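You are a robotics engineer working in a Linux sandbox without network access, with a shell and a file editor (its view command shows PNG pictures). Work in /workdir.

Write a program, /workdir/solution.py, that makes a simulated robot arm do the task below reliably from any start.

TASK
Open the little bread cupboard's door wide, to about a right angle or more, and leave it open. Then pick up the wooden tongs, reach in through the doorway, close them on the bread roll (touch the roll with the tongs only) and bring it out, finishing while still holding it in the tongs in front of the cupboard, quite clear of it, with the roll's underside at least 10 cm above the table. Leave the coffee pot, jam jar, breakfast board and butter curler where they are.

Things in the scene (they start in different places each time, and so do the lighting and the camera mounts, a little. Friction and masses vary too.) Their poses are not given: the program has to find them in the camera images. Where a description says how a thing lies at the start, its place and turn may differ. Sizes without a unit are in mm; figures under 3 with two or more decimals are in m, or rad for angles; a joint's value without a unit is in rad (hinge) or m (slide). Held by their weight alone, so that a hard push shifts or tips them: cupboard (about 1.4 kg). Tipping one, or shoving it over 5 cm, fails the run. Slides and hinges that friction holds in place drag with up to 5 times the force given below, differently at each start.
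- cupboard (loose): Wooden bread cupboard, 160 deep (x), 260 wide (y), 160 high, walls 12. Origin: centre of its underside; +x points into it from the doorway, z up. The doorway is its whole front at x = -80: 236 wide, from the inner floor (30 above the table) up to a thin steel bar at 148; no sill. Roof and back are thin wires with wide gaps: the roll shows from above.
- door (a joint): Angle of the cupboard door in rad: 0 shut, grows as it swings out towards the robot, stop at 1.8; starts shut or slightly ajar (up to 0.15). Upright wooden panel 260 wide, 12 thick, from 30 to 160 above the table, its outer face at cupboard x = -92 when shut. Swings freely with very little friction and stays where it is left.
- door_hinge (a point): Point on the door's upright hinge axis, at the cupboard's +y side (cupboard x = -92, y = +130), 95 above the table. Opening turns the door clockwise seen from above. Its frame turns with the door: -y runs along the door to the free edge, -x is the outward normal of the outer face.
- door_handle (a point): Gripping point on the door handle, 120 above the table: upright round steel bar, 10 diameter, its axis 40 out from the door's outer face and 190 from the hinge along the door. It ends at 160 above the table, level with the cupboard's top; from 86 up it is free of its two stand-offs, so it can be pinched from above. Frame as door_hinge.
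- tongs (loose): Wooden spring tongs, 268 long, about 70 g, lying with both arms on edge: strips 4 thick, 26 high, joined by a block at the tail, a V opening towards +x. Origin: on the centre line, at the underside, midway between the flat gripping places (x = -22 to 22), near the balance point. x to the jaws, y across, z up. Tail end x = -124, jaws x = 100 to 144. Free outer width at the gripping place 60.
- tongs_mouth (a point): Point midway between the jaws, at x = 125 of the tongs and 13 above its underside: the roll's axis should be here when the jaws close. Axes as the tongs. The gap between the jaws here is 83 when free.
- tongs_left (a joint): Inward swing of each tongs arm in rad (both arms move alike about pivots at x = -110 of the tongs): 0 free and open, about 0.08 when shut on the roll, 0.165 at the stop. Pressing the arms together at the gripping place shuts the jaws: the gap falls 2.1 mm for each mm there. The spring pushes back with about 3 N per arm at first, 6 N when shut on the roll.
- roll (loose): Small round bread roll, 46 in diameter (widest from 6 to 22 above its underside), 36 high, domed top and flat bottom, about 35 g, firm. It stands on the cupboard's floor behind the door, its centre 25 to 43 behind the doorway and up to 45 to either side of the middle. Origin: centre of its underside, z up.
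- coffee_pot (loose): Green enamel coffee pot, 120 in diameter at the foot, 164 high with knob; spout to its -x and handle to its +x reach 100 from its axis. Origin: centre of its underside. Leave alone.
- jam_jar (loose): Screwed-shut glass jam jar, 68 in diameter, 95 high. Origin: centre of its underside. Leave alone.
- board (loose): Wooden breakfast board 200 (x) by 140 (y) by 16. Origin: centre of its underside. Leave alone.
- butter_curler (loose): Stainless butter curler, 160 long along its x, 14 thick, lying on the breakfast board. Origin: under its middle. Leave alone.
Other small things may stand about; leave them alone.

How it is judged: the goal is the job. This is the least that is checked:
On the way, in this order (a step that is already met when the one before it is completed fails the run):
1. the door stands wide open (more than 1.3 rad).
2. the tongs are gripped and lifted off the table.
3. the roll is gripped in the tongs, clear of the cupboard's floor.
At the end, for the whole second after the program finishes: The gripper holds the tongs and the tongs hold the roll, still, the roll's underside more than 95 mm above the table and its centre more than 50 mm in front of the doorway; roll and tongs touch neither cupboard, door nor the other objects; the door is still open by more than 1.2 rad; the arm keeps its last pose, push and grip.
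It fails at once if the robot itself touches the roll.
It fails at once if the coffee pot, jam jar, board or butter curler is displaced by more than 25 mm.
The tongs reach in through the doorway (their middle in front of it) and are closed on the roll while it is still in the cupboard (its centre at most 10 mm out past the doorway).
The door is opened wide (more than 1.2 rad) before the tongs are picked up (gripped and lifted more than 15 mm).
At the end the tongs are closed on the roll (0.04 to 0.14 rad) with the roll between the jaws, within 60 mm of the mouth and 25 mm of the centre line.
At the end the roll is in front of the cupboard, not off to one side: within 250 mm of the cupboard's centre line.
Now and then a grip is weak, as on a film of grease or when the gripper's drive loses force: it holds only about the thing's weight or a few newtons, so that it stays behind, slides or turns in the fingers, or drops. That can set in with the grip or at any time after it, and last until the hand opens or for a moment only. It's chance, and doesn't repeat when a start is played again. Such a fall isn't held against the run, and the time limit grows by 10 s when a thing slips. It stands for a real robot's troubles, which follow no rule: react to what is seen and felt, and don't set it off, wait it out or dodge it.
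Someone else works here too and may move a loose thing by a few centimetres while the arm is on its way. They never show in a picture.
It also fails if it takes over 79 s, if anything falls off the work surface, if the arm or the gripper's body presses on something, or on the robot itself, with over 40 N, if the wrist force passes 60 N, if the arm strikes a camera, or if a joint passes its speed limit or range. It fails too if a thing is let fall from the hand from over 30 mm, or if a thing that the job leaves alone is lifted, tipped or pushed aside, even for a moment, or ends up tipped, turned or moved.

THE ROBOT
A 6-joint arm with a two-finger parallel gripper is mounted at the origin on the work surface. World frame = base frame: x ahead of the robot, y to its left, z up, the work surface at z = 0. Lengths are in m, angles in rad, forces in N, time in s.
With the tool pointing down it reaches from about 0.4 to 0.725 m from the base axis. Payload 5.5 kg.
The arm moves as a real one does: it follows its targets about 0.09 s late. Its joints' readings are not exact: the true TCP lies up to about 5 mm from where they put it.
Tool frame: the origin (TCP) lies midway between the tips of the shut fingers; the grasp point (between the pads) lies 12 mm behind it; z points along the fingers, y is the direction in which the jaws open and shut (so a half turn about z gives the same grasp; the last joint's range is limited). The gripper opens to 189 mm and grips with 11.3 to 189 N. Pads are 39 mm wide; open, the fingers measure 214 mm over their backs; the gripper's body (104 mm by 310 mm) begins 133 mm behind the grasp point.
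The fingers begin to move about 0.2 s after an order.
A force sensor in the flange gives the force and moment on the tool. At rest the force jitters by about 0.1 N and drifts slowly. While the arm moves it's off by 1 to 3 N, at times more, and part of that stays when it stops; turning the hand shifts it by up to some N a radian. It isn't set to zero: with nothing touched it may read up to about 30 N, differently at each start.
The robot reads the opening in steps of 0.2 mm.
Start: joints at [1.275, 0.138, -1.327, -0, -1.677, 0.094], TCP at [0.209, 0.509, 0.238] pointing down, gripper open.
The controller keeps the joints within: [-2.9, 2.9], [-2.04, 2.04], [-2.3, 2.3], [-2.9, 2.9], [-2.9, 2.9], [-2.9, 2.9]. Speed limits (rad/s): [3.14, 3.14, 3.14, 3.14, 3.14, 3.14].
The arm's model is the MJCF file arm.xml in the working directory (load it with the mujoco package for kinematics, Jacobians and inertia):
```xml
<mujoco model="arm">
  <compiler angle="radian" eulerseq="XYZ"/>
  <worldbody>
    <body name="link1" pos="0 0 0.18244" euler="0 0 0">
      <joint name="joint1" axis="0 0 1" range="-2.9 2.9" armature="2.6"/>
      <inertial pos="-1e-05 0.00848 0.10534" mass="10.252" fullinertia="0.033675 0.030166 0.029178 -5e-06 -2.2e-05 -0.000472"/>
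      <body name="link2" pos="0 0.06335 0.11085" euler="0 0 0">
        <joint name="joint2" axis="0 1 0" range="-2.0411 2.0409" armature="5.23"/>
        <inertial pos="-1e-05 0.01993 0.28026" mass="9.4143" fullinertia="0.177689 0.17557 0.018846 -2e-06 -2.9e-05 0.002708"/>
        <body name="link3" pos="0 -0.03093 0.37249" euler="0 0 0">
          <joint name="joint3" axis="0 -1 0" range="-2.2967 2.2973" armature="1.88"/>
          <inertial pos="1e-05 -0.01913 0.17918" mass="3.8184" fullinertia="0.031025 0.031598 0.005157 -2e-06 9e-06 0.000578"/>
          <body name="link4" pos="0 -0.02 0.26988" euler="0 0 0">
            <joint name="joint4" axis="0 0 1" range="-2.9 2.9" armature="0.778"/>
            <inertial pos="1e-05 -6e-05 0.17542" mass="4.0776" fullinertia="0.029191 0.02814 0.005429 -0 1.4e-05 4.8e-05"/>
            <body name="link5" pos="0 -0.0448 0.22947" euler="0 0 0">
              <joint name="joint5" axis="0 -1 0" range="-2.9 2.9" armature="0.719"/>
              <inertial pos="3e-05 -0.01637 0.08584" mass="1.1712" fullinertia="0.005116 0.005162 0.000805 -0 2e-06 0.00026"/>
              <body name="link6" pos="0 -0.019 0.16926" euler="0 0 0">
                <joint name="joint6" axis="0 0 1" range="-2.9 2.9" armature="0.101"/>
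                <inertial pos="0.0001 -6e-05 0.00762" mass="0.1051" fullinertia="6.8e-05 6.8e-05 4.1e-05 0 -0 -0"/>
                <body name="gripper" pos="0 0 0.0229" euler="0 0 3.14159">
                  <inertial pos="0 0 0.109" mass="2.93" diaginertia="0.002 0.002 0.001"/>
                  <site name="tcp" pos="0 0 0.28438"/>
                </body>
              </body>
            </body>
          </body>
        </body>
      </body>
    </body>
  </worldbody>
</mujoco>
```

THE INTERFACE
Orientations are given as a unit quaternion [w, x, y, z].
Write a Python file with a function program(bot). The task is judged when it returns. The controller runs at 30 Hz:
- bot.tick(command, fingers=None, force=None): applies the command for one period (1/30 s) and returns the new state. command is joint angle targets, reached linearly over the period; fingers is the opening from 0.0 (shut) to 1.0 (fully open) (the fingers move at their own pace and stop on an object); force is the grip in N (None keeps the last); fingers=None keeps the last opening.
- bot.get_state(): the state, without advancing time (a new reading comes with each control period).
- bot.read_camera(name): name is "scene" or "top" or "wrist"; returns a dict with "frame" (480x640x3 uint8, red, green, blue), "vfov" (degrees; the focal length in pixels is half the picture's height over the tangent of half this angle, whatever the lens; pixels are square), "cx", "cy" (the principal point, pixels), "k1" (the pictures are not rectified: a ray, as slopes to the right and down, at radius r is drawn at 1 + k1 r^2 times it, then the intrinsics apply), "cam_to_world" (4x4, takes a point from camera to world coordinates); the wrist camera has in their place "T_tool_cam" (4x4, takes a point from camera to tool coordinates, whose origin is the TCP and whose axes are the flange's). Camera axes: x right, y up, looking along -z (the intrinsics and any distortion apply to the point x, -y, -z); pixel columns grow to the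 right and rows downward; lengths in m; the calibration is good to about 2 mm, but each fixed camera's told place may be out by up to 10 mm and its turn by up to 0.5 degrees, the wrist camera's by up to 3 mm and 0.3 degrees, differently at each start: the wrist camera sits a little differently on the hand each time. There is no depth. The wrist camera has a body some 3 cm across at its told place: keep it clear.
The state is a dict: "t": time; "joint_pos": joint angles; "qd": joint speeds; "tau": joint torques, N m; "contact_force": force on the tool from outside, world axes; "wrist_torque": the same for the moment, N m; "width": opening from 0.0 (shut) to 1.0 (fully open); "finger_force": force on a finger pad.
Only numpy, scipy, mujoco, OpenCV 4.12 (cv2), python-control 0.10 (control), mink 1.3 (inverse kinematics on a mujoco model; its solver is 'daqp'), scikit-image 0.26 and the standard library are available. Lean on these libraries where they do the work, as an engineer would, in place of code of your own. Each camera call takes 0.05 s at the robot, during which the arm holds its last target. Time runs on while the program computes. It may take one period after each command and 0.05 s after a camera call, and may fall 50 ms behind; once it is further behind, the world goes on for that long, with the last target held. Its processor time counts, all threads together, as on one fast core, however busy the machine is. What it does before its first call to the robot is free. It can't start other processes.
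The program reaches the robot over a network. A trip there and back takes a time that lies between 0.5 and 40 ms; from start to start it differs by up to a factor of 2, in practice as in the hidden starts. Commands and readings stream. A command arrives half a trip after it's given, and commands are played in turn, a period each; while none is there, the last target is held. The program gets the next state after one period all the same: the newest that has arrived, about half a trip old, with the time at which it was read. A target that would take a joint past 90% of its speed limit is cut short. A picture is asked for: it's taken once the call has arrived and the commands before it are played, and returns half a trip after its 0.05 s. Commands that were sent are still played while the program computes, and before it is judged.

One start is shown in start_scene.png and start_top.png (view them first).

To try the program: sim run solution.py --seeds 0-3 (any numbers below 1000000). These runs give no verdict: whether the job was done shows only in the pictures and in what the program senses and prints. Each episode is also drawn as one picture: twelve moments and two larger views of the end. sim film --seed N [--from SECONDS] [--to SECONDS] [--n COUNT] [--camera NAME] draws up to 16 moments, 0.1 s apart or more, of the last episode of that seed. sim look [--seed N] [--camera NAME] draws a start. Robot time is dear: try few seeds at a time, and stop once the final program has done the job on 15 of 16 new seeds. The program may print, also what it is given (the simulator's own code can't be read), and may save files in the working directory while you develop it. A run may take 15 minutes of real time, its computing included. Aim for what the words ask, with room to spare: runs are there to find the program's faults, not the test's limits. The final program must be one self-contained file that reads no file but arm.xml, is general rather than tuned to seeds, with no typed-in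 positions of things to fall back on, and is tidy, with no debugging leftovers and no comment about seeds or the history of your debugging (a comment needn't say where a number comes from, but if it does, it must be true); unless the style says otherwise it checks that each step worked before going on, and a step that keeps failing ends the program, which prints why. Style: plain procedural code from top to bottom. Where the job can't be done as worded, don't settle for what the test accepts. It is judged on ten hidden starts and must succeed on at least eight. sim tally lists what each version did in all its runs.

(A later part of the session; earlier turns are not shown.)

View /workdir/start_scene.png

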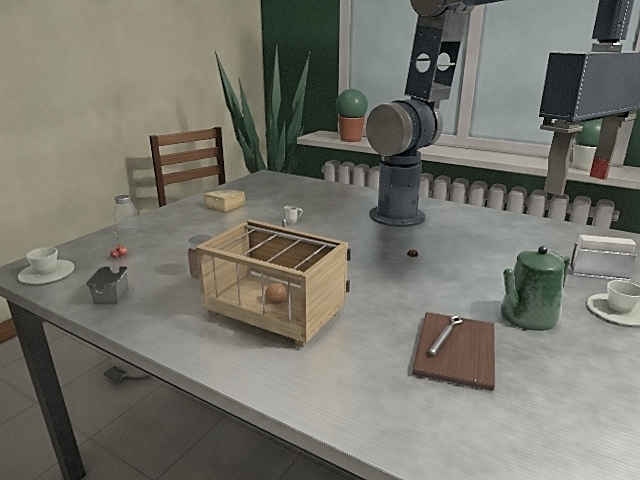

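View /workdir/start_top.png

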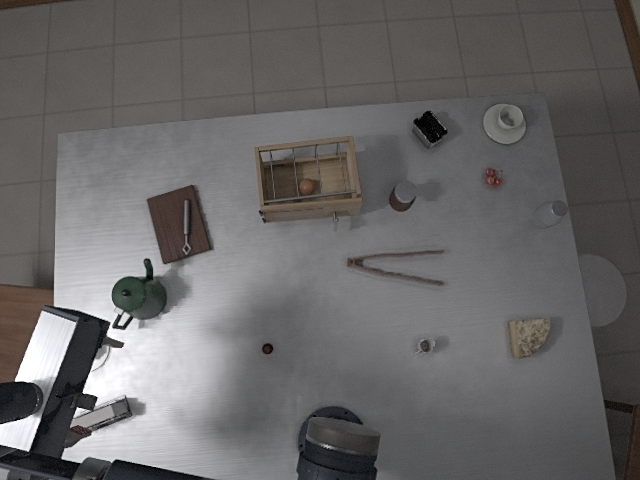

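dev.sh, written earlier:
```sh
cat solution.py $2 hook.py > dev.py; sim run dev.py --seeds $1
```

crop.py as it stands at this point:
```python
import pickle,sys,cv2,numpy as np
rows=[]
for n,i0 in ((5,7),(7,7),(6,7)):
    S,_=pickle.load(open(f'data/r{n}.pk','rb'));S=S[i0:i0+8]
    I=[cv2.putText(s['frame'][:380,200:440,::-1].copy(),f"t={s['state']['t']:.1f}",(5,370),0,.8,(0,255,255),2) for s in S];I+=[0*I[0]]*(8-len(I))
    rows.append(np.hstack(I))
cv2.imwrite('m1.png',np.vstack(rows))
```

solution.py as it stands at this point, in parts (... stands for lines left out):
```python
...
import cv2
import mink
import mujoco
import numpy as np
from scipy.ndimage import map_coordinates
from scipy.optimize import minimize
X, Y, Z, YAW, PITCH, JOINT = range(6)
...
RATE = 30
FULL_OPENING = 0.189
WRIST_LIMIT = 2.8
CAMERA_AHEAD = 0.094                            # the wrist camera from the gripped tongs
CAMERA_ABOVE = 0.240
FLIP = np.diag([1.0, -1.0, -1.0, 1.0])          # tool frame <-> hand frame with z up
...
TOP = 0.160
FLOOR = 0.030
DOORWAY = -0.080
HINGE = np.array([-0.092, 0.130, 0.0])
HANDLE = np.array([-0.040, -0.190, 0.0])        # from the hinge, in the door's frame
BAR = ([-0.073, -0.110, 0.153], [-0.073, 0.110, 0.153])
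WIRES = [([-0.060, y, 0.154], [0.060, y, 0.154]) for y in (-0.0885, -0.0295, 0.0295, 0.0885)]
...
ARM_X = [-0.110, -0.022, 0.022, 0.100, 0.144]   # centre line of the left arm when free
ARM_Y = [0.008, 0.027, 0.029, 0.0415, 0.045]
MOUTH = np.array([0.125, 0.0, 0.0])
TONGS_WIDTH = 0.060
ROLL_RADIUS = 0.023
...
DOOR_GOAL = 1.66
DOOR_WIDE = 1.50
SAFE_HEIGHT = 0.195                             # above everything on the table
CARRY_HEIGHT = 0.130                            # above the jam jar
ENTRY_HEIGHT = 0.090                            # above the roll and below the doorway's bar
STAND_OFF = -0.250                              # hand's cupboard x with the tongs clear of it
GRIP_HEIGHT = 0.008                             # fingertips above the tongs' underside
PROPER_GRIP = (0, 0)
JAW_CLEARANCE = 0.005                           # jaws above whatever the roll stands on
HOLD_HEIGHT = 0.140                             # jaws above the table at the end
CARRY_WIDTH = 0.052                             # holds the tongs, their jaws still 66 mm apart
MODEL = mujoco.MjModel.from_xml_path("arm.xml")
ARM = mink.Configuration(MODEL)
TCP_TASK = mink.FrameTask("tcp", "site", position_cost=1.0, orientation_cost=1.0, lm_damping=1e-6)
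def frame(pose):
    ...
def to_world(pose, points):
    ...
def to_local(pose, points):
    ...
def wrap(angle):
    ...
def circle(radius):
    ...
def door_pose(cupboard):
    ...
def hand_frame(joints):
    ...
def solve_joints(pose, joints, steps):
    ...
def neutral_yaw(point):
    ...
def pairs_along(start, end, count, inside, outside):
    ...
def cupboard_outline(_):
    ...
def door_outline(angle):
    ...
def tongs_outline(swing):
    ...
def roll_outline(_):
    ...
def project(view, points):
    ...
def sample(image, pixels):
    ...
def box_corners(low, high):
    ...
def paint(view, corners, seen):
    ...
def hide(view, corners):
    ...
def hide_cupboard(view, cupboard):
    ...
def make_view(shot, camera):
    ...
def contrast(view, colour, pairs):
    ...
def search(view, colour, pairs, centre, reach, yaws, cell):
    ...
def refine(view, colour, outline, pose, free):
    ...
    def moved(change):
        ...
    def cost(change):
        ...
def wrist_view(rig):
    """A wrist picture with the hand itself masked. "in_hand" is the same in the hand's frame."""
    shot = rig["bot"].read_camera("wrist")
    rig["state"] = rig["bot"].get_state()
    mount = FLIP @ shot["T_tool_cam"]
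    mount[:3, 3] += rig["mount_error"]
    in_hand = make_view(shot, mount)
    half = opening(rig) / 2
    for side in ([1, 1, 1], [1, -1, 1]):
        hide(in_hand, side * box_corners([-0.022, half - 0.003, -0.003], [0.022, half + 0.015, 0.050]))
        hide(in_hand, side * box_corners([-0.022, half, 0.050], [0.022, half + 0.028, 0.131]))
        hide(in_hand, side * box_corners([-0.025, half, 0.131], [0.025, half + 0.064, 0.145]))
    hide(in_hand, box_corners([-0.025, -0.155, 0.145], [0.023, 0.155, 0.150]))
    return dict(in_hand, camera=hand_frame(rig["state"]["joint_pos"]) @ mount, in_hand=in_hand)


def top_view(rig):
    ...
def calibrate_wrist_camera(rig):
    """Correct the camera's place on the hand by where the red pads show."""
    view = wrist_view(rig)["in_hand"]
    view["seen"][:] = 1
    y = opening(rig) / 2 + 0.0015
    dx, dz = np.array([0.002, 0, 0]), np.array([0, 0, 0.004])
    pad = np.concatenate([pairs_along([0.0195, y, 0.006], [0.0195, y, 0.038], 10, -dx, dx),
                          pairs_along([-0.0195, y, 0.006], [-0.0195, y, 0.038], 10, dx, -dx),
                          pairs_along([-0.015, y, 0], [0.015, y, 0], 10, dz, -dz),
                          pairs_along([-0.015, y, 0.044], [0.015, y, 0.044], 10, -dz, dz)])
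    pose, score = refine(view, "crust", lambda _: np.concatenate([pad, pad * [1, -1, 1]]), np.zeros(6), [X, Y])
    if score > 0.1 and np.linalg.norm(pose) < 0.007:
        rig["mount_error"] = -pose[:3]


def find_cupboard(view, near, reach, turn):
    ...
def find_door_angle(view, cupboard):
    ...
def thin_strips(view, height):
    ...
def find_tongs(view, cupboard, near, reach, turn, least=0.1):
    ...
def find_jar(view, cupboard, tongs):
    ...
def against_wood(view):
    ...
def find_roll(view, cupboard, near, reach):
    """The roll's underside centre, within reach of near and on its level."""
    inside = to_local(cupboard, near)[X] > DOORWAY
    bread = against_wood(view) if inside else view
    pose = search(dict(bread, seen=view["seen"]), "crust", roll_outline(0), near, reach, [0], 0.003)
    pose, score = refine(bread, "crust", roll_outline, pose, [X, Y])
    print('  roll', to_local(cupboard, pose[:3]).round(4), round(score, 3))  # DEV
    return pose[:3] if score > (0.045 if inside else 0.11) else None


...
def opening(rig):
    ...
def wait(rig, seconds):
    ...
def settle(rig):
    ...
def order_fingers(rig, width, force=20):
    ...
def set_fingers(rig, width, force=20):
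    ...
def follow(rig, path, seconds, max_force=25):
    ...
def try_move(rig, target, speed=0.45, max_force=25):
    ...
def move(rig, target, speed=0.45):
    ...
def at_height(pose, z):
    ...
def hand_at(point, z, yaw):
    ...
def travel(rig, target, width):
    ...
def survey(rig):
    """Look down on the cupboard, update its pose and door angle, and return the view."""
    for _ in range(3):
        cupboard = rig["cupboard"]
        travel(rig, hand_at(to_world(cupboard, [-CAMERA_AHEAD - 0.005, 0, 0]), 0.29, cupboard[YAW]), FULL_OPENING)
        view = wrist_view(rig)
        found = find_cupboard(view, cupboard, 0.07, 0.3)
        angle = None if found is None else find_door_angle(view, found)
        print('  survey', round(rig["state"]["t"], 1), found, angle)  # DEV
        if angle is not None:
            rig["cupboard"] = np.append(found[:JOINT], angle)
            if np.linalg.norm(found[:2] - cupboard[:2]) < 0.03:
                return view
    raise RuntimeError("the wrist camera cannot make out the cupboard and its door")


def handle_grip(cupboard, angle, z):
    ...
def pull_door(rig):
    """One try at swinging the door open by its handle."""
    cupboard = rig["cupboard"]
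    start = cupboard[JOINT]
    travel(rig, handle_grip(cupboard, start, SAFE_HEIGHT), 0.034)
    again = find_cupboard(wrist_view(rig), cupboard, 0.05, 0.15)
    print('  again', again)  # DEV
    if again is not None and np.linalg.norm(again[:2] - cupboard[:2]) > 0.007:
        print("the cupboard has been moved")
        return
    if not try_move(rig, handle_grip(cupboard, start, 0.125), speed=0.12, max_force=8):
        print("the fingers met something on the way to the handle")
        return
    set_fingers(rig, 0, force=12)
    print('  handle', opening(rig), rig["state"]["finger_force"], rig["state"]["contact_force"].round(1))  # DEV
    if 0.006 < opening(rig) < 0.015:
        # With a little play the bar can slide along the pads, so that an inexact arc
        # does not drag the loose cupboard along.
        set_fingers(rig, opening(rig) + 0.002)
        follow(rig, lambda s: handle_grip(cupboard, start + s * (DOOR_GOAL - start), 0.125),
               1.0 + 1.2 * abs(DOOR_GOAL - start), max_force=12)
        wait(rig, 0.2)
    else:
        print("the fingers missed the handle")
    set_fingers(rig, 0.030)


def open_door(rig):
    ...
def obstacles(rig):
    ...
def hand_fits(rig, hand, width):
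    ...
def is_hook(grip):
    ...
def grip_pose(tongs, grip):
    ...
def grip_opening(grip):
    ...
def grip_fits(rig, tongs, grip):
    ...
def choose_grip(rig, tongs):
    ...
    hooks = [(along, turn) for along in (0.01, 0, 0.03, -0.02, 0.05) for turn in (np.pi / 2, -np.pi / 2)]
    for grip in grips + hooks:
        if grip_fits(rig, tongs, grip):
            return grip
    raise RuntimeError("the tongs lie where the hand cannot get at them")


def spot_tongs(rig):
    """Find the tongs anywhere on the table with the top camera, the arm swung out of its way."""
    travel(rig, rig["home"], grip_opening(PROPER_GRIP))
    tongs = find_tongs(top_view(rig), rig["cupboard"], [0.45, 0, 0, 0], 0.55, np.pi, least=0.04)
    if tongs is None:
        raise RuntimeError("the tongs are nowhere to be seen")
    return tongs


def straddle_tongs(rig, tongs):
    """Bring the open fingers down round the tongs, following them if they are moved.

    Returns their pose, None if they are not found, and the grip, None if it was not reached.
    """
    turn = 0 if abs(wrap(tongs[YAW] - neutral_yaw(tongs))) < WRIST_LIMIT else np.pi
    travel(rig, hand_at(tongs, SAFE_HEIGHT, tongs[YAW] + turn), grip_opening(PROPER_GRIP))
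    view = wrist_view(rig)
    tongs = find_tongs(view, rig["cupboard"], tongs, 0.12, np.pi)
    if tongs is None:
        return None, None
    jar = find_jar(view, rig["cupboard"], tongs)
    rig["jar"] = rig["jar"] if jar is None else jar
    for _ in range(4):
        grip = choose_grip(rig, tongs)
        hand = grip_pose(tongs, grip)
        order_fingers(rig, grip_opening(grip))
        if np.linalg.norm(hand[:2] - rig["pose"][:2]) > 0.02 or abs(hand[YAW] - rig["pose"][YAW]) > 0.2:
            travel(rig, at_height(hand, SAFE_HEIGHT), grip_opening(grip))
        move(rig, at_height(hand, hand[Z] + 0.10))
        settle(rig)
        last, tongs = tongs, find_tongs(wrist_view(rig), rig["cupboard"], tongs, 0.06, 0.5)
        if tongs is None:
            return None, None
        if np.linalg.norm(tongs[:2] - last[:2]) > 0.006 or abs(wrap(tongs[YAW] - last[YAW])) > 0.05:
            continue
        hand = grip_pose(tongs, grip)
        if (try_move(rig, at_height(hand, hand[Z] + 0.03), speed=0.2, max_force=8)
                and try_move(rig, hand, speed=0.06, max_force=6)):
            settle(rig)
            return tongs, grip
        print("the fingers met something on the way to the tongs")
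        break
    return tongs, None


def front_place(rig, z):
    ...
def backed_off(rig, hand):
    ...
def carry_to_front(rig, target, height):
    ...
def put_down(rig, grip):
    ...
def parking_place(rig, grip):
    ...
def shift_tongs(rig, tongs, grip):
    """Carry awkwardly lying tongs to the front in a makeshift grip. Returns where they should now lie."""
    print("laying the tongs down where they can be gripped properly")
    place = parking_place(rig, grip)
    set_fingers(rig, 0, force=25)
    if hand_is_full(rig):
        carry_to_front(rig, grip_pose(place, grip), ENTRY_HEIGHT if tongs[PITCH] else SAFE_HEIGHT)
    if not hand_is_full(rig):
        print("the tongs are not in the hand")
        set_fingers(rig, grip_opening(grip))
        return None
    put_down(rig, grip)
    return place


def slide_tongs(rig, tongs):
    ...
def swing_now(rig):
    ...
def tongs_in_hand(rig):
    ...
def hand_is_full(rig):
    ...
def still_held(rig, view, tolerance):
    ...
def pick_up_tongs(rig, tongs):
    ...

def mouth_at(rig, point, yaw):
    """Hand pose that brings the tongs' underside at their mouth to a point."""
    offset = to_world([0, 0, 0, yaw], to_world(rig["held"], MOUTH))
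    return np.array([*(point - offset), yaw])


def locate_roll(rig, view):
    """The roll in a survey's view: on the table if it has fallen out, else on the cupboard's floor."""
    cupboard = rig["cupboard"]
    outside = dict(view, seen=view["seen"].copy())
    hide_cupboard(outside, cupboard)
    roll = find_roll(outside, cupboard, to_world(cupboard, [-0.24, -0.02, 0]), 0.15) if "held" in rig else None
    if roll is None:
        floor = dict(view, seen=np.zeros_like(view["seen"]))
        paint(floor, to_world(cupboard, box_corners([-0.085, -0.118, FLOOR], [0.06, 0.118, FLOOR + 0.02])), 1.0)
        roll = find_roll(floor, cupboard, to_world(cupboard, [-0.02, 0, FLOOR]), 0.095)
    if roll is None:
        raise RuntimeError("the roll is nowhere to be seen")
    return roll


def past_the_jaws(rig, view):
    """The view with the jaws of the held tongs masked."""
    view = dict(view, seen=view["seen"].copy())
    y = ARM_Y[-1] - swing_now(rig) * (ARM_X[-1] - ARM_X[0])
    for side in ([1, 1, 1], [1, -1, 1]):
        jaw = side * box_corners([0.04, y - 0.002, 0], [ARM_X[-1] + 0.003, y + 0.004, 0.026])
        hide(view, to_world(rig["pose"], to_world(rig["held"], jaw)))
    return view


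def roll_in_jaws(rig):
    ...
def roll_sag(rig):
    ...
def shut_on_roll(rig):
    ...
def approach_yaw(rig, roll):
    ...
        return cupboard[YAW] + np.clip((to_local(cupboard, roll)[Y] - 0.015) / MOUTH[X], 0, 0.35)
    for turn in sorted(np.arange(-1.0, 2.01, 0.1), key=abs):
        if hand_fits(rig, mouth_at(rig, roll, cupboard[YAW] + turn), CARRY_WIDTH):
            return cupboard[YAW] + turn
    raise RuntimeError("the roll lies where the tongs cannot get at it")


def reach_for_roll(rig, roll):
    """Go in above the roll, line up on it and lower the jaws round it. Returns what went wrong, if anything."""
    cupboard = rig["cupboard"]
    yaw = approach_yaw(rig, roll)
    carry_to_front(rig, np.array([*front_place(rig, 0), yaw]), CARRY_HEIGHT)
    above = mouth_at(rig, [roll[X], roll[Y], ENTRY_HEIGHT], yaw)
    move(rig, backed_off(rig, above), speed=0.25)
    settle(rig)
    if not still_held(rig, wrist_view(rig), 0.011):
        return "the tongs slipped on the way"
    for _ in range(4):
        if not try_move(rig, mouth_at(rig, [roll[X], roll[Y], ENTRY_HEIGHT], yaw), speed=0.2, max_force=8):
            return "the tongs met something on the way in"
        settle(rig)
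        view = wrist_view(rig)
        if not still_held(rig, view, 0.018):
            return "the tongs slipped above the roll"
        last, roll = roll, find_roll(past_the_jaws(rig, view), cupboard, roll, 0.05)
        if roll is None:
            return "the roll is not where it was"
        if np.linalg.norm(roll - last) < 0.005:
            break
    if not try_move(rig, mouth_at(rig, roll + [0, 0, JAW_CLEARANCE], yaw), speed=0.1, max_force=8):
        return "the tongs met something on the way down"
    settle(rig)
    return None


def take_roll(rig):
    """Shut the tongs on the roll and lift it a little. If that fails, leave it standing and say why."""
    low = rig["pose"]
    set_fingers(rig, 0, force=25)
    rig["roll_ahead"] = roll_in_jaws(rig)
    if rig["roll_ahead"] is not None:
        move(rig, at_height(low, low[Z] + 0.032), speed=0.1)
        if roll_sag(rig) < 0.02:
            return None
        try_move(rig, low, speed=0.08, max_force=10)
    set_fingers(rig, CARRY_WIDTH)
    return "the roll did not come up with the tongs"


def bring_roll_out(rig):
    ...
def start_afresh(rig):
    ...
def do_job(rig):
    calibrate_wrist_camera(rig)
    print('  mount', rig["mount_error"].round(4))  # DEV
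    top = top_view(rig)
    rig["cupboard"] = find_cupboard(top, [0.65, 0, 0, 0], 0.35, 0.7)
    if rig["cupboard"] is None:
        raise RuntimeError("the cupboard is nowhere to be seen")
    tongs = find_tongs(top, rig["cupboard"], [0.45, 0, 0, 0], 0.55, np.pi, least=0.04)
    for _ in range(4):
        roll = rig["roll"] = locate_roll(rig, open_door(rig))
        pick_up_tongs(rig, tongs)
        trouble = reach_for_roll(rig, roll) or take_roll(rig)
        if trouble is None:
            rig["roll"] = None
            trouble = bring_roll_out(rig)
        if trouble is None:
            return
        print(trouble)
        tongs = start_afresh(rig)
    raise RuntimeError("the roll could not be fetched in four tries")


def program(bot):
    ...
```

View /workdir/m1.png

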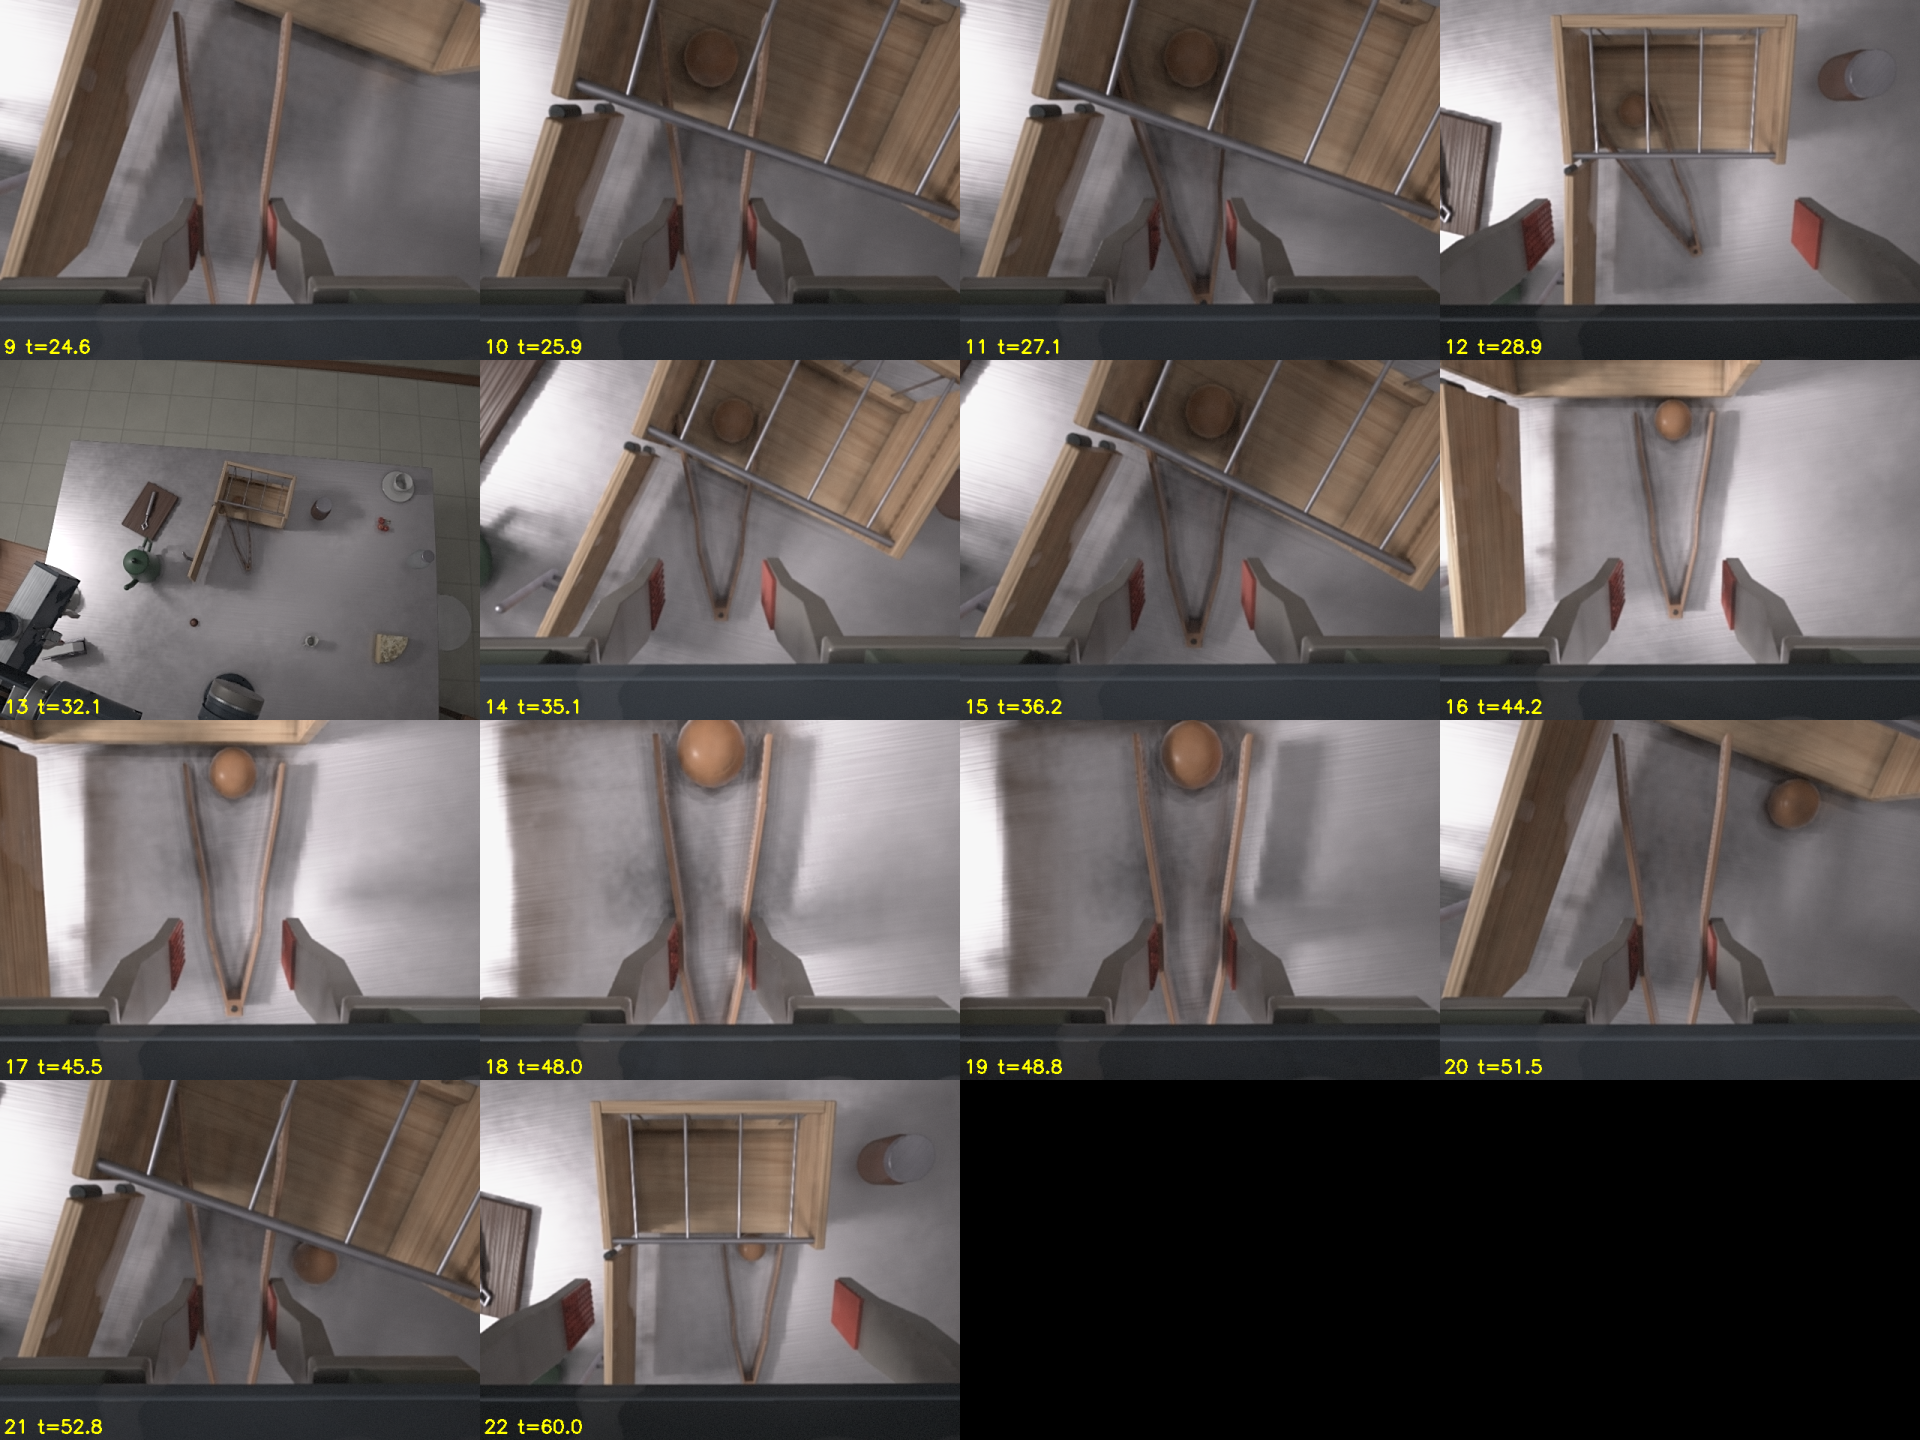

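```bash
cd /workdir; python - <<'E'
s=open('solution.py').read()
def rep(a,b,n=1):
    global s
    assert s.count(a)==n,(s.count(a),a);s=s.replace(a,b)
def between(a,b,t):
    global s
    i=s.index(a);j=s.index(b,i);s=s[:i]+t+s[j:]
rep('''    set_fingers(rig, 0, force=25)
    if hand_is_full(rig):
''','''    # Away from the balance point it takes a hard grip to keep the tongs level.
    set_fingers(rig, CARRY_WIDTH if grip[0] == 0 else 0, force=25)
    if hand_is_full(rig):
''')
rep('(0.045 if inside else 0.11)','(0.045 if inside else 0.09)')
rep('''    inside = to_local(cupboard, near)[X] > DOORWAY
    bread = against_wood(view) if inside else view
''','''    inside = near[Z] > 0
    if not inside:
        view = dict(view, seen=view["seen"].copy())
        hide_cupboard(view, cupboard)
    bread = against_wood(view) if inside else view
''')
between('def locate_roll(','def past_the_jaws','''def locate_roll(rig, view):
    """The roll on the cupboard's floor in a survey's view or, if it has fallen out, on the table in front."""
    cupboard = rig["cupboard"]
    floor = dict(view, seen=np.zeros_like(view["seen"]))
    paint(floor, to_world(cupboard, box_corners([-0.085, -0.118, FLOOR], [0.06, 0.118, FLOOR + 0.02])), 1.0)
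    roll = find_roll(floor, cupboard, to_world(cupboard, [-0.02, 0, FLOOR]), 0.095)
    if roll is None:
        travel(rig, hand_at(front_place(rig, 0), 0.29, cupboard[YAW]), FULL_OPENING)
        roll = find_roll(wrist_view(rig), cupboard, front_place(rig, 0), 0.18)
    if roll is None:
        raise RuntimeError("the roll is nowhere to be seen")
    return roll


''')
rep('''    rig["jar"] = rig["jar"] if jar is None else jar
''','''    rig["jar"] = rig["jar"] if jar is None else jar
    if rig["roll"][Z] == 0:
        # Moving the tongs may have pushed a fallen roll along.
        roll = find_roll(view, rig["cupboard"], rig["roll"], 0.12)
        rig["roll"] = rig["roll"] if roll is None else roll
''')
between('def spot_tongs(','def straddle_tongs','''def spot_tongs(rig):
    """Find lost tongs: below the hand, or else with the top camera, the arm swung out of its way."""
    move(rig, at_height(rig["pose"], 0.29))
    settle(rig)
    tongs = find_tongs(wrist_view(rig), rig["cupboard"], rig["pose"], 0.2, np.pi, least=0.15)
    if tongs is None:
        travel(rig, rig["home"], FULL_OPENING)
        tongs = find_tongs(top_view(rig), rig["cupboard"], [0.45, 0, 0, 0], 0.55, np.pi, least=0.04)
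    if tongs is None:
        raise RuntimeError("the tongs are nowhere to be seen")
    return tongs


''')
rep('roll = rig["roll"] = locate_roll','rig["roll"] = locate_roll')
rep('reach_for_roll(rig, roll) or','reach_for_roll(rig) or')
rep('def reach_for_roll(rig, roll):','def reach_for_roll(rig):')
rep('''    cupboard = rig["cupboard"]
    yaw = approach_yaw''','''    cupboard, roll = rig["cupboard"], rig["roll"]
    yaw = approach_yaw''')
rep('cupboard, roll, 0.05)','cupboard, roll, 0.05 if roll[Z] > 0 else 0.12)')
rep('''            return "the roll is not where it was"
''','''            return "the roll is not where it was"
        rig["roll"] = roll
''')
open('solution.py','w').write(s)
E
bash dev.sh 4 iB.py;bash dev.sh 0 iD.py
```

```text
seed 4: ran (72.9 s, 1.25 s of it while the program computed)
  peaks (forces smoothed over 0.04 s; joint_speed as a share of its limit): {'wrist_N': 7.97, 'joint_speed': 0.62}
  printed:
      mount [-0.0009  0.0011 -0.    ]
      tongs [ 0.5732 -0.322   0.      1.3149  0.      0.    ] 0.104
      survey 3.4 [ 0.7323 -0.0324  0.     -0.1471  0.      0.    ] 0.065
      again [ 0.7302 -0.0311  0.     -0.1444  0.      0.    ]
      handle 0.009682541366143403 12.00040027499199 [-6.8 -2.6 -2.1]
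      survey 13.3 [ 0.728  -0.032   0.     -0.1459  0.      0.    ] 1.635
      roll [-0.0204  0.0556  0.03  ] 0.08
      tongs [ 0.5798 -0.3333  0.      1.3276  0.      0.    ] 0.216
      jar [ 0.076 -0.12   0.   ] 0.174
      tongs [ 0.5788 -0.3333  0.      1.3274  0.      0.    ] 0.249
      in hand 19.1 [ 0.004  -0.0002 -0.008   0.001   0.      0.0304] 0.294 0.0521 3.9
      droop 20.0 1.3 0.294 0.0521 3.8
      droop 24.5 0.0 0.304 0.0521 3.8
    INJECT still_held 3 25.7
      droop 26.9 -58.7 0.029 0.0521 0.0
    the tongs slipped above the roll
    the tongs have dropped
      survey 28.7 [ 0.7285 -0.032   0.     -0.1465  0.      0.    ] 1.635
      roll [-0.022   0.0562  0.03  ] 0.084
      tongs [ 0.581   0.0033  0.0179  0.3074 -0.1432  0.    ] 0.18
      tongs [ 0.5797  0.0033  0.0178  0.31   -0.1425  0.    ] 0.206
      jar [-0.011  0.071 -0.016] 0.006
      tongs [ 0.5778  0.0029  0.0171  0.3093 -0.1369  0.    ] 0.23
    laying the tongs down where they can be gripped properly
      tongs [ 0.4745 -0.0562  0.     -0.1386  0.      0.    ] 0.21
      jar [ 0.17  -0.027  0.   ] 0.065
      tongs [ 0.4731 -0.0561  0.     -0.1377  0.      0.    ] 0.244
      in hand 44.1 [ 0.0019  0.0001 -0.008  -0.0001  0.      0.0311] 0.304 0.0521 3.9
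      droop 44.9 0.0 0.306 0.0521 3.7
      droop 47.6 1.3 0.303 0.0521 3.7
      droop 48.9 -2.5 0.157 0.0521 3.7
      roll [-0.0393  0.075   0.03  ] 0.008
    the roll is not where it was
      survey 56.1 [ 0.729  -0.0317  0.     -0.1446  0.      0.    ] 1.6400000000000001
      roll [0.0495 0.1003 0.03  ] 0.007
      roll [-0.1111 -0.0594  0.    ] 0.175
      tongs [ 0.4734 -0.0549  0.     -0.1472  0.      0.    ] 0.21
      jar [ 0.171 -0.03   0.   ] 0.09
      roll [-0.111  -0.0593  0.    ] 0.196
      tongs [ 0.4726 -0.0548  0.     -0.1459  0.      0.    ] 0.244
      in hand 61.9 [ 0.0015  0.0001 -0.008  -0.0004  0.      0.0314] 0.304 0.0521 3.9
      droop 62.7 0.0 0.308 0.0521 3.7
      droop 64.6 1.3 0.292 0.0521 3.7
      droop 65.3 1.3 0.287 0.0521 3.7
      roll [-0.1108 -0.0594  0.    ] 0.189
      jaws 67.6 0.1244 0.214 0.0422 25.0
      jaws 68.5 0.1241 0.188 0.0422 25.0
      jaws 69.2 0.125 0.227 0.0422 25.0
      jaws 71.0 0.1244 0.24 0.0422 25.0
      jaws 71.5 0.1244 0.24 0.0422 25.0
    holding the roll in the tongs, door open by 1.64 rad
    log 20
seed 4 drawn, picture: /workdir/pics/film_24_4.png
1 run
seed 0: ran (59.99 s, 1.28 s of it while the program computed)
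  peaks (forces smoothed over 0.04 s; joint_speed as a share of its limit): {'wrist_N': 5.27, 'joint_speed': 0.62}
  printed:
      mount [ 0.0009  0.0009 -0.    ]
      tongs [ 0.4553 -0.3299  0.     -0.4565  0.      0.    ] 0.122
      survey 3.5 [ 0.7077 -0.0582  0.     -0.1732  0.      0.    ] 0.1
      again [ 0.7102 -0.058   0.     -0.1644  0.      0.    ]
      handle 0.009682541366143403 11.999964416027069 [  2.8   8.2 -10.4]
      survey 13.5 [ 0.707  -0.0581  0.     -0.1728  0.      0.    ] 1.6300000000000001
      roll [-0.0343 -0.027   0.03  ] 0.077
      tongs [ 0.4476 -0.3326  0.     -0.4399  0.      0.    ] 0.301
      jar [0.081 0.215 0.   ] 0.008
      tongs [ 0.4469 -0.3327  0.     -0.4388  0.      0.    ] 0.346
      in hand 18.9 [ 0.0016 -0.0013 -0.008  -0.0007  0.      0.0309] 0.402 0.0521 3.8
      droop 19.8 0.0 0.414 0.0521 3.8
      droop 23.5 1.3 0.39 0.0521 3.8
      droop 24.7 -3.7 0.261 0.0521 3.8
      roll [-0.0348 -0.0267  0.03  ] 0.095
      jaws 26.4 0.1238 0.09 0.0424 25.0
      jaws 27.2 0.1238 0.09 0.0424 25.0
      jaws 28.6 0.1241 0.247 0.0424 25.0
    INJECT roll_sag 3 29.9
      jaws 31.1 0.08 0.076 0.0005 0.0
    the roll slipped as it was held up
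    the tongs have dropped
      survey 33.1 [ 0.7071 -0.0584  0.     -0.17    0.      0.    ] 1.6400000000000001
      roll [0.0245 0.1025 0.03  ] 0.008
      roll [-0.2329 -0.0034  0.    ] 0.165
      tongs [ 0.4123 -0.0156  0.     -0.1747  0.      0.    ] 0.248
      tongs [ 0.4121 -0.0155  0.     -0.1739  0.      0.    ] 0.283
      jar [0.102 0.114 0.   ] 0.02
      roll [-0.2323 -0.0043  0.    ] 0.185
      tongs [ 0.4138 -0.0167  0.     -0.1741  0.      0.    ] 0.33
    sliding the tongs away from the door
      tongs [ 0.4004 -0.076   0.     -0.1287  0.      0.    ] 0.28
      jar [0.146 0.155 0.   ] 0.023
      roll [-0.2296 -0.0541  0.    ] 0.15
      tongs [ 0.3996 -0.0765  0.     -0.1274  0.      0.    ] 0.316
      in hand 48.6 [ 0.0016 -0.0014 -0.008   0.003   0.      0.031 ] 0.369 0.0521 4.0
      droop 49.4 0.0 0.39 0.0521 3.8
      droop 52.1 0.0 0.411 0.0521 3.8
      droop 52.2 0.0 0.41 0.0521 3.8
      roll [-0.2253 -0.0615  0.    ] 0.225
      droop 53.1 0.0 0.411 0.0521 3.8
      roll [-0.2245 -0.0604  0.    ] 0.223
      jaws 55.4 0.1241 0.22 0.0424 25.0
      jaws 56.2 0.1238 0.241 0.0424 25.0
      jaws 56.3 0.1241 0.24 0.0424 25.0
      jaws 58.1 0.1244 0.241 0.0424 25.0
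      jaws 58.6 0.1244 0.241 0.0424 25.0
    holding the roll in the tongs, door open by 1.64 rad
    log 21
seed 0 drawn, picture: /workdir/pics/film_25_0.png
1 run
```

```bash
cd /workdir; python - <<'E'
s=open('solution.py').read()
a='''    # Away from the balance point it takes a hard grip to keep the tongs level.
    set_fingers(rig, CARRY_WIDTH if grip[0] == 0 else 0, force=25)
'''
assert a in s
s=s.replace(a,'''    # Away from the balance point it takes a hard grip to keep the tongs level, but jaws
    # that lean into the cupboard must stay open: the roll may be between them.
    light = CARRY_WIDTH + grip_opening(grip) - grip_opening(PROPER_GRIP)
    set_fingers(rig, light if grip[0] == 0 or tongs[PITCH] else 0, force=25)
''')
open('solution.py','w').write(s)
E
bash dev.sh 200-207 > o.txt; grep -v -E '^      (mount|again|handle|jar|tongs)|drawn' o.txt
```

```text
seed 200: ran (33.02 s, 0.46 s of it while the program computed)
  peaks (forces smoothed over 0.04 s; joint_speed as a share of its limit): {'wrist_N': 5.0, 'joint_speed': 0.61}
  printed:
      survey 3.3 [ 0.726   0.0162  0.     -0.114   0.      0.    ] 0.095
      survey 13.2 [ 0.7246  0.0162  0.     -0.1085  0.      0.    ] 1.645
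      roll [-0.0188 -0.0055  0.03  ] 0.127
      in hand 18.7 [ 0.0014  0.0004 -0.008   0.003   0.      0.03  ] 0.352 0.0521 3.7
      droop 19.5 1.3 0.36 0.0521 3.7
      droop 23.5 2.5 0.323 0.0521 3.7
      droop 24.7 15.0 0.187 0.0521 3.7
      roll [-0.0193 -0.006   0.03  ] 0.138
      jaws 26.4 0.1238 0.134 0.0424 25.0
      jaws 27.3 0.1241 0.141 0.0424 25.0
      jaws 28.8 0.1247 0.251 0.0424 25.0
      jaws 30.6 0.1235 0.269 0.0424 25.0
      jaws 31.2 0.1244 0.269 0.0424 25.0
      jaws 31.7 0.1247 0.267 0.0424 25.0
    holding the roll in the tongs, door open by 1.65 rad
    log 24
seed 201: ran (50.18 s, 0.64 s of it while the program computed)
  peaks (forces smoothed over 0.04 s; joint_speed as a share of its limit): {'wrist_N': 5.63, 'joint_speed': 0.61}
  printed:
      survey 3.2 [ 0.6837 -0.0035  0.      0.032   0.      0.    ] 0.08
      survey 13.1 [ 0.6823 -0.0038  0.      0.0314  0.      0.    ] 1.625
      roll [0.0099 0.0627 0.03  ] 0.072
      in hand 18.3 [ 0.0007 -0.0011 -0.008  -0.0039  0.      0.0313] 0.32 0.0521 3.7
      droop 19.1 0.0 0.323 0.0521 3.7
      droop 22.6 3.8 0.305 0.0521 3.7
      droop 24.2 25.0 0.117 0.0521 3.7
    the tongs slipped above the roll
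      survey 31.9 [ 0.682  -0.0034  0.      0.0325  0.      0.    ] 1.6300000000000001
      roll [0.01   0.0626 0.03  ] 0.069
      in hand 36.9 [ 0.001  -0.001  -0.008  -0.0051  0.      0.0309] 0.338 0.0521 3.9
      droop 37.7 0.0 0.342 0.0521 3.7
      droop 40.7 3.8 0.307 0.0521 3.7
      droop 42.3 3.8 0.122 0.0521 3.7
      roll [0.0091 0.0634 0.03  ] 0.099
      jaws 44.0 0.125 0.096 0.0424 25.0
      jaws 44.8 0.1241 0.099 0.0424 25.0
      jaws 46.8 0.1253 0.225 0.0424 25.0
      jaws 48.3 0.125 0.255 0.0424 25.0
      jaws 48.8 0.1256 0.257 0.0424 25.0
    holding the roll in the tongs, door open by 1.63 rad
    log 25
seed 202: ran (32.3 s, 0.51 s of it while the program computed)
  peaks (forces smoothed over 0.04 s; joint_speed as a share of its limit): {'wrist_N': 4.07, 'joint_speed': 0.63}
  printed:
      survey 3.0 [0.6692 0.061  0.     0.0703 0.     0.    ] 0.055
      survey 13.1 [0.6678 0.0609 0.     0.0683 0.     0.    ] 1.625
      roll [-0.015  -0.0747  0.03  ] 0.108
      in hand 18.9 [ 0.0027 -0.0012 -0.008  -0.0061  0.      0.0356] 0.429 0.0521 4.0
      droop 19.7 0.0 0.433 0.0521 4.0
      droop 23.2 0.0 0.412 0.0521 4.0
      droop 24.6 0.0 0.257 0.0521 4.0
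      roll [-0.0163 -0.0739  0.03  ] 0.132
      jaws 26.3 0.1241 0.142 0.0424 25.0
      jaws 27.1 0.1238 0.156 0.0424 25.0
      jaws 28.7 0.1247 0.245 0.0424 25.0
      jaws 30.4 0.1241 0.259 0.0424 25.0
      jaws 30.9 0.1244 0.26 0.0424 25.0
    holding the roll in the tongs, door open by 1.62 rad
    log 22
seed 203: ran (34.35 s, 0.62 s of it while the program computed)
  peaks (forces smoothed over 0.04 s; joint_speed as a share of its limit): {'wrist_N': 7.93, 'joint_speed': 0.61}; upsets: ['tongs was moved 23 mm at 16.2 s']
  printed:
      survey 3.5 [ 0.7541 -0.0209  0.     -0.0929  0.      0.    ] 0.0
      survey 13.7 [ 0.758  -0.0207  0.     -0.0842  0.      0.    ] 1.635
      roll [-0.0479 -0.0014  0.03  ] 0.1
      in hand 21.7 [ 0.0014  0.0002 -0.008  -0.0025  0.      0.0317] 0.323 0.0521 3.9
      droop 22.5 0.0 0.321 0.0521 3.7
      droop 26.3 2.5 0.318 0.0521 3.7
      droop 27.5 7.5 0.209 0.0521 3.7
      roll [-0.0509 -0.0007  0.03  ] 0.127
      jaws 29.2 0.125 0.12 0.0422 25.0
      jaws 30.0 0.1238 0.127 0.0422 25.0
      jaws 31.2 0.125 0.215 0.0422 25.0
      jaws 32.5 0.125 0.243 0.0422 25.0
      jaws 33.0 0.125 0.243 0.0422 25.0
    holding the roll in the tongs, door open by 1.64 rad
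    log 23
seed 204: ran (31.75 s, 0.43 s of it while the program computed)
  peaks (forces smoothed over 0.04 s; joint_speed as a share of its limit): {'wrist_N': 5.11, 'joint_speed': 0.61}
  printed:
      survey 3.1 [ 0.6659  0.0133  0.     -0.0933  0.      0.    ] 0.07
      survey 13.1 [ 0.6643  0.0134  0.     -0.098   0.      0.    ] 1.615
      roll [-0.0551 -0.0271  0.03  ] 0.112
      in hand 18.6 [ 0.0021 -0.0009 -0.008  -0.0032  0.      0.032 ] 0.33 0.0521 4.2
      droop 19.4 2.5 0.335 0.0521 4.1
      droop 23.9 1.3 0.313 0.0521 4.1
      droop 24.9 2.5 0.243 0.0521 4.1
      roll [-0.055  -0.0265  0.03  ] 0.11
      jaws 26.7 0.1244 0.125 0.0424 25.1
      jaws 27.5 0.1226 0.122 0.0424 25.1
      jaws 28.6 0.125 0.245 0.0424 25.1
      jaws 29.9 0.1241 0.244 0.0424 25.1
      jaws 30.4 0.1244 0.244 0.0424 25.1
    holding the roll in the tongs, door open by 1.61 rad
    log 27
seed 205: ran (31.51 s, 0.68 s of it while the program computed)
  peaks (forces smoothed over 0.04 s; joint_speed as a share of its limit): {'wrist_N': 5.29, 'joint_speed': 0.62}; upsets: ['tongs was moved 21 mm at 14.7 s']
  printed:
      survey 3.7 [ 0.7583 -0.04    0.     -0.112   0.      0.    ] 0.06
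      survey 13.7 [ 0.7575 -0.0401  0.     -0.1118  0.      0.    ] 1.6400000000000001
      roll [-0.036  -0.0412  0.03  ] 0.097
      in hand 19.7 [ 0.003  -0.0007 -0.008  -0.0061  0.      0.0282] 0.34 0.0521 4.0
      droop 20.5 1.3 0.345 0.0521 3.8
      droop 23.3 1.3 0.341 0.0521 3.8
      droop 24.4 1.3 0.219 0.0521 3.8
      roll [-0.0378 -0.04    0.03  ] 0.095
      jaws 26.2 0.1229 0.096 0.0424 28.7
      jaws 27.0 0.1247 0.104 0.0424 28.7
      jaws 28.3 0.1253 0.234 0.0424 28.7
      jaws 29.7 0.1247 0.263 0.0424 28.7
      jaws 30.2 0.1247 0.263 0.0424 28.7
    holding the roll in the tongs, door open by 1.64 rad
    log 26
seed 206: stopped at 79.00 s: out of time (79.0 s, 1.25 s of it while the program computed)
  peaks (forces smoothed over 0.04 s; joint_speed as a share of its limit): {'wrist_N': 5.6, 'joint_speed': 0.61}; upsets: ['tongs was moved 22 mm at 16.0 s']
  printed:
      survey 3.1 [ 0.704   0.0841  0.     -0.0606  0.      0.    ] 0.095
      survey 13.0 [ 0.7034  0.0839  0.     -0.0609  0.      0.    ] 1.635
      roll [-0.0034  0.0004  0.03  ] 0.105
      in hand 21.6 [ 0.0027 -0.0007 -0.008  -0.0022  0.      0.0297] 0.244 0.0521 4.5
      droop 22.4 1.3 0.243 0.0521 4.2
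      droop 26.5 0.0 0.231 0.0521 4.2
      droop 27.9 30.0 0.11 0.0521 4.2
    the tongs slipped above the roll
      survey 35.2 [ 0.7033  0.084   0.     -0.06    0.      0.    ] 1.635
      roll [-0.0035  0.0002  0.03  ] 0.104
      in hand 40.2 [ 0.0025 -0.0004 -0.008  -0.0015  0.      0.029 ] 0.26 0.0521 4.2
      droop 41.0 2.5 0.263 0.0521 3.8
      droop 43.3 1.3 0.234 0.0521 3.8
      droop 44.7 23.8 0.113 0.0521 3.8
    the tongs slipped above the roll
      survey 52.0 [ 0.7037  0.0843  0.     -0.0607  0.      0.    ] 1.6300000000000001
      roll [-0.0039  0.0003  0.03  ] 0.104
      in hand 57.0 [ 0.002  -0.0005 -0.008  -0.0003  0.      0.0297] 0.261 0.0521 4.1
      droop 57.8 1.3 0.263 0.0521 3.8
      droop 60.0 1.3 0.231 0.0521 3.8
      droop 61.4 23.8 0.114 0.0521 3.8
    the tongs slipped above the roll
      survey 68.7 [ 0.7033  0.0844  0.     -0.0599  0.      0.    ] 1.635
      roll [-0.0036  0.0002  0.03  ] 0.105
      in hand 73.7 [ 0.0022 -0.0005 -0.008   0.0001  0.      0.0296] 0.261 0.0521 4.1
      droop 74.5 1.3 0.262 0.0521 3.8
      droop 76.8 1.3 0.231 0.0521 3.8
      droop 78.1 23.8 0.114 0.0521 3.8
    the tongs slipped above the roll
seed 207: ran (32.18 s, 0.57 s of it while the program computed)
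  peaks (forces smoothed over 0.04 s; joint_speed as a share of its limit): {'wrist_N': 5.25, 'joint_speed': 0.62}; upsets: ['tongs was moved 16 mm at 4.8 s']
  printed:
      survey 3.5 [ 0.7233 -0.0438  0.      0.0292  0.      0.    ] 0.045
      survey 13.7 [ 0.7188 -0.0441  0.      0.0275  0.      0.    ] 1.62
      roll [-0.0089  0.0214  0.03  ] 0.119
      in hand 19.6 [ 0.0023 -0.0008 -0.008  -0.0027  0.      0.0293] 0.326 0.0521 3.9
      droop 20.5 0.0 0.333 0.0521 3.8
      droop 23.0 -1.2 0.311 0.0521 3.8
      droop 24.5 -3.7 0.14 0.0521 3.8
      roll [-0.0092  0.0208  0.03  ] 0.115
      jaws 26.3 0.1244 0.129 0.0426 25.0
      jaws 27.1 0.1241 0.127 0.0426 25.0
      jaws 28.8 0.1244 0.258 0.0426 25.0
      jaws 30.4 0.1241 0.264 0.0426 25.0
      jaws 30.9 0.1247 0.264 0.0426 25.0
    holding the roll in the tongs, door open by 1.62 rad
    log 28
8 run
```

```bash
cd /workdir; cat > t8.py <<'E'
import pickle,types,sys,glob
exec(open('solution.py').read()); P=print; print=lambda *a:L.append(a);L=[];settle=lambda r:0
for n in range(4,29):
    S,_=pickle.load(open(f'data/r{n}.pk','rb'));cur=[S[0]]
    rig={'bot':types.SimpleNamespace(read_camera=lambda n:cur[0],get_state=lambda:cur[0]['state']),'mount_error':np.zeros(3)}
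    calibrate_wrist_camera(rig);out=[];zs=[]
    for s in S[2:]:
        if s['name']!='wrist':continue
        cur[0]=s;v=wrist_view(rig);w=opening(rig);H=hand_frame(s['state']['joint_pos']);rig['pose']=np.array([*H[:3,3],np.arctan2(H[1,0],H[0,0])])
        if w>.18 and np.hypot(*H[:2,3])>.52 and H[1,3]<.3:
            cup=find_cupboard(v,[*to_world(rig['pose'],[.1,0,0])[:2],0,rig['pose'][3]],.07,.3);c2=refine(v,'wood',cupboard_outline,cup,[X,Y,Z,YAW])[0];zs.append(f'{cup[0]*1e3:.1f}/{c2[0]*1e3:.1f},{cup[3]:.3f}/{c2[3]:.3f}')
        if abs(w-.052)<.001 and H[2,3]<.012: rig['held']=tongs_in_hand(rig)
        if abs(w-.052)<.001 and to_local(cup,H[:3,3])[0]>-.22 and H[2,3]>.08 and s['state']['finger_force']>1:
            h=rig['held'];o=tongs_outline(h[5]);pp=np.arange(-.6,.9,.01);r=[]
            a=thin_strips(v['in_hand'],0);b=thin_strips(dict(v['in_hand'],wood=against_wood(v['in_hand'])['crust']),0)
            c=dict(a,seen=a['seen'].copy());c['wood']=np.where(v['wood']>0,a['wood'],0)
            for q in (a,b):
                sc=[contrast(q,'wood',to_world([*h[:4],p],o)) for p in pp];r.append(f'{pp[np.argmax(sc)]*125:.0f} ({max(sc):.2f})')
            out.append(r)
    P(n,out,zs)
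E
python t8.py
```

```text
4 [['-4 (0.26)', '0 (0.05)']] ['707.7/707.7,-0.173/-0.173', '707.1/707.0,-0.173/-0.172']
5 [['5 (0.22)', '1 (0.03)']] ['724.1/724.1,0.033/0.033', '724.2/723.6,0.034/0.034']
6 [['0 (0.16)', '4 (0.02)']] ['732.4/732.0,-0.147/-0.147', '728.1/728.6,-0.147/-0.146']
7 [['8 (0.22)', '8 (0.06)']] ['706.0/705.8,-0.146/-0.146', '704.0/704.1,-0.154/-0.152', '704.3/704.9,-0.150/-0.151']
8 [['-4 (0.26)', '0 (0.07)']] ['737.9/737.9,-0.056/-0.056', '737.5/737.5,-0.051/-0.051']
9 [] ['748.4/748.4,-0.113/-0.113', '747.8/747.4,-0.108/-0.109']
10 [['0 (0.20)', '3 (0.05)']] ['758.9/759.4,0.170/0.168', '757.2/756.6,0.174/0.173']
11 [['8 (0.14)', '4 (0.05)']] ['641.0/641.0,0.056/0.056', '639.8/639.9,0.056/0.057']
12 [] ['748.5/748.4,-0.113/-0.113', '747.3/747.3,-0.109/-0.109']
13 [['0 (0.19)', '0 (0.04)']] ['740.6/740.6,-0.011/-0.012', '738.7/738.7,-0.007/-0.007']
14 [['-1 (0.25)', '13 (0.06)']] ['695.8/695.8,-0.065/-0.066', '695.2/695.2,-0.065/-0.066']
15 [['-4 (0.20)', '1 (0.07)']] ['712.6/712.7,0.154/0.160', '709.9/710.3,0.165/0.164']
16 [] ['724.1/724.1,0.033/0.033', '724.2/723.6,0.034/0.033', '723.9/723.8,0.032/0.033']
17 [['-4 (0.26)', '0 (0.06)']] ['707.7/707.7,-0.173/-0.173', '706.9/706.9,-0.174/-0.172', '707.0/706.9,-0.170/-0.170']
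18 [['5 (0.23)', '3 (0.03)']] ['724.1/724.2,0.033/0.033', '724.2/723.6,0.034/0.034', '724.0/723.9,0.032/0.033']
19 [['-4 (0.15)', '3 (0.02)'], ['-2 (0.15)', '1 (0.02)']] ['732.3/731.9,-0.147/-0.148', '727.9/728.4,-0.146/-0.146', '728.5/728.9,-0.147/-0.146', '729.0/729.3,-0.142/-0.144']
20 [['0 (0.16)', '1 (0.02)'], ['-2 (0.16)', '1 (0.02)']] ['732.3/731.8,-0.147/-0.148', '727.9/728.6,-0.146/-0.146', '728.5/729.1,-0.146/-0.147', '728.3/729.0,-0.147/-0.146', '729.0/729.4,-0.145/-0.144']
21 [['-4 (0.26)', '0 (0.05)']] ['707.7/707.7,-0.173/-0.173', '707.0/706.8,-0.173/-0.171', '707.1/707.1,-0.170/-0.170']
22 [['0 (0.26)', '0 (0.12)']] ['669.2/669.3,0.070/0.072', '667.8/668.1,0.068/0.069']
23 [['8 (0.21)', '10 (0.04)']] ['754.1/754.0,-0.093/-0.094', '762.4/762.8,-0.094/-0.083']
24 [['15 (0.19)', '11 (0.05)']] ['728.9/728.8,-0.112/-0.112', '724.6/725.0,-0.109/-0.110']
25 [['25 (0.12)', '11 (0.05)'], ['4 (0.12)', '13 (0.05)']] ['683.8/683.6,0.033/0.032', '682.4/682.8,0.031/0.034', '681.9/682.3,0.032/0.034']
26 [['1 (0.22)', '6 (0.03)']] ['758.3/758.3,-0.112/-0.112', '762.2/761.6,-0.111/-0.111']
27 [['3 (0.24)', '3 (0.06)']] ['665.9/665.6,-0.093/-0.094', '664.3/664.6,-0.098/-0.095']
28 [['-4 (0.14)', '1 (0.05)']] ['723.1/723.2,0.026/0.028', '718.7/718.9,0.027/0.028']
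```

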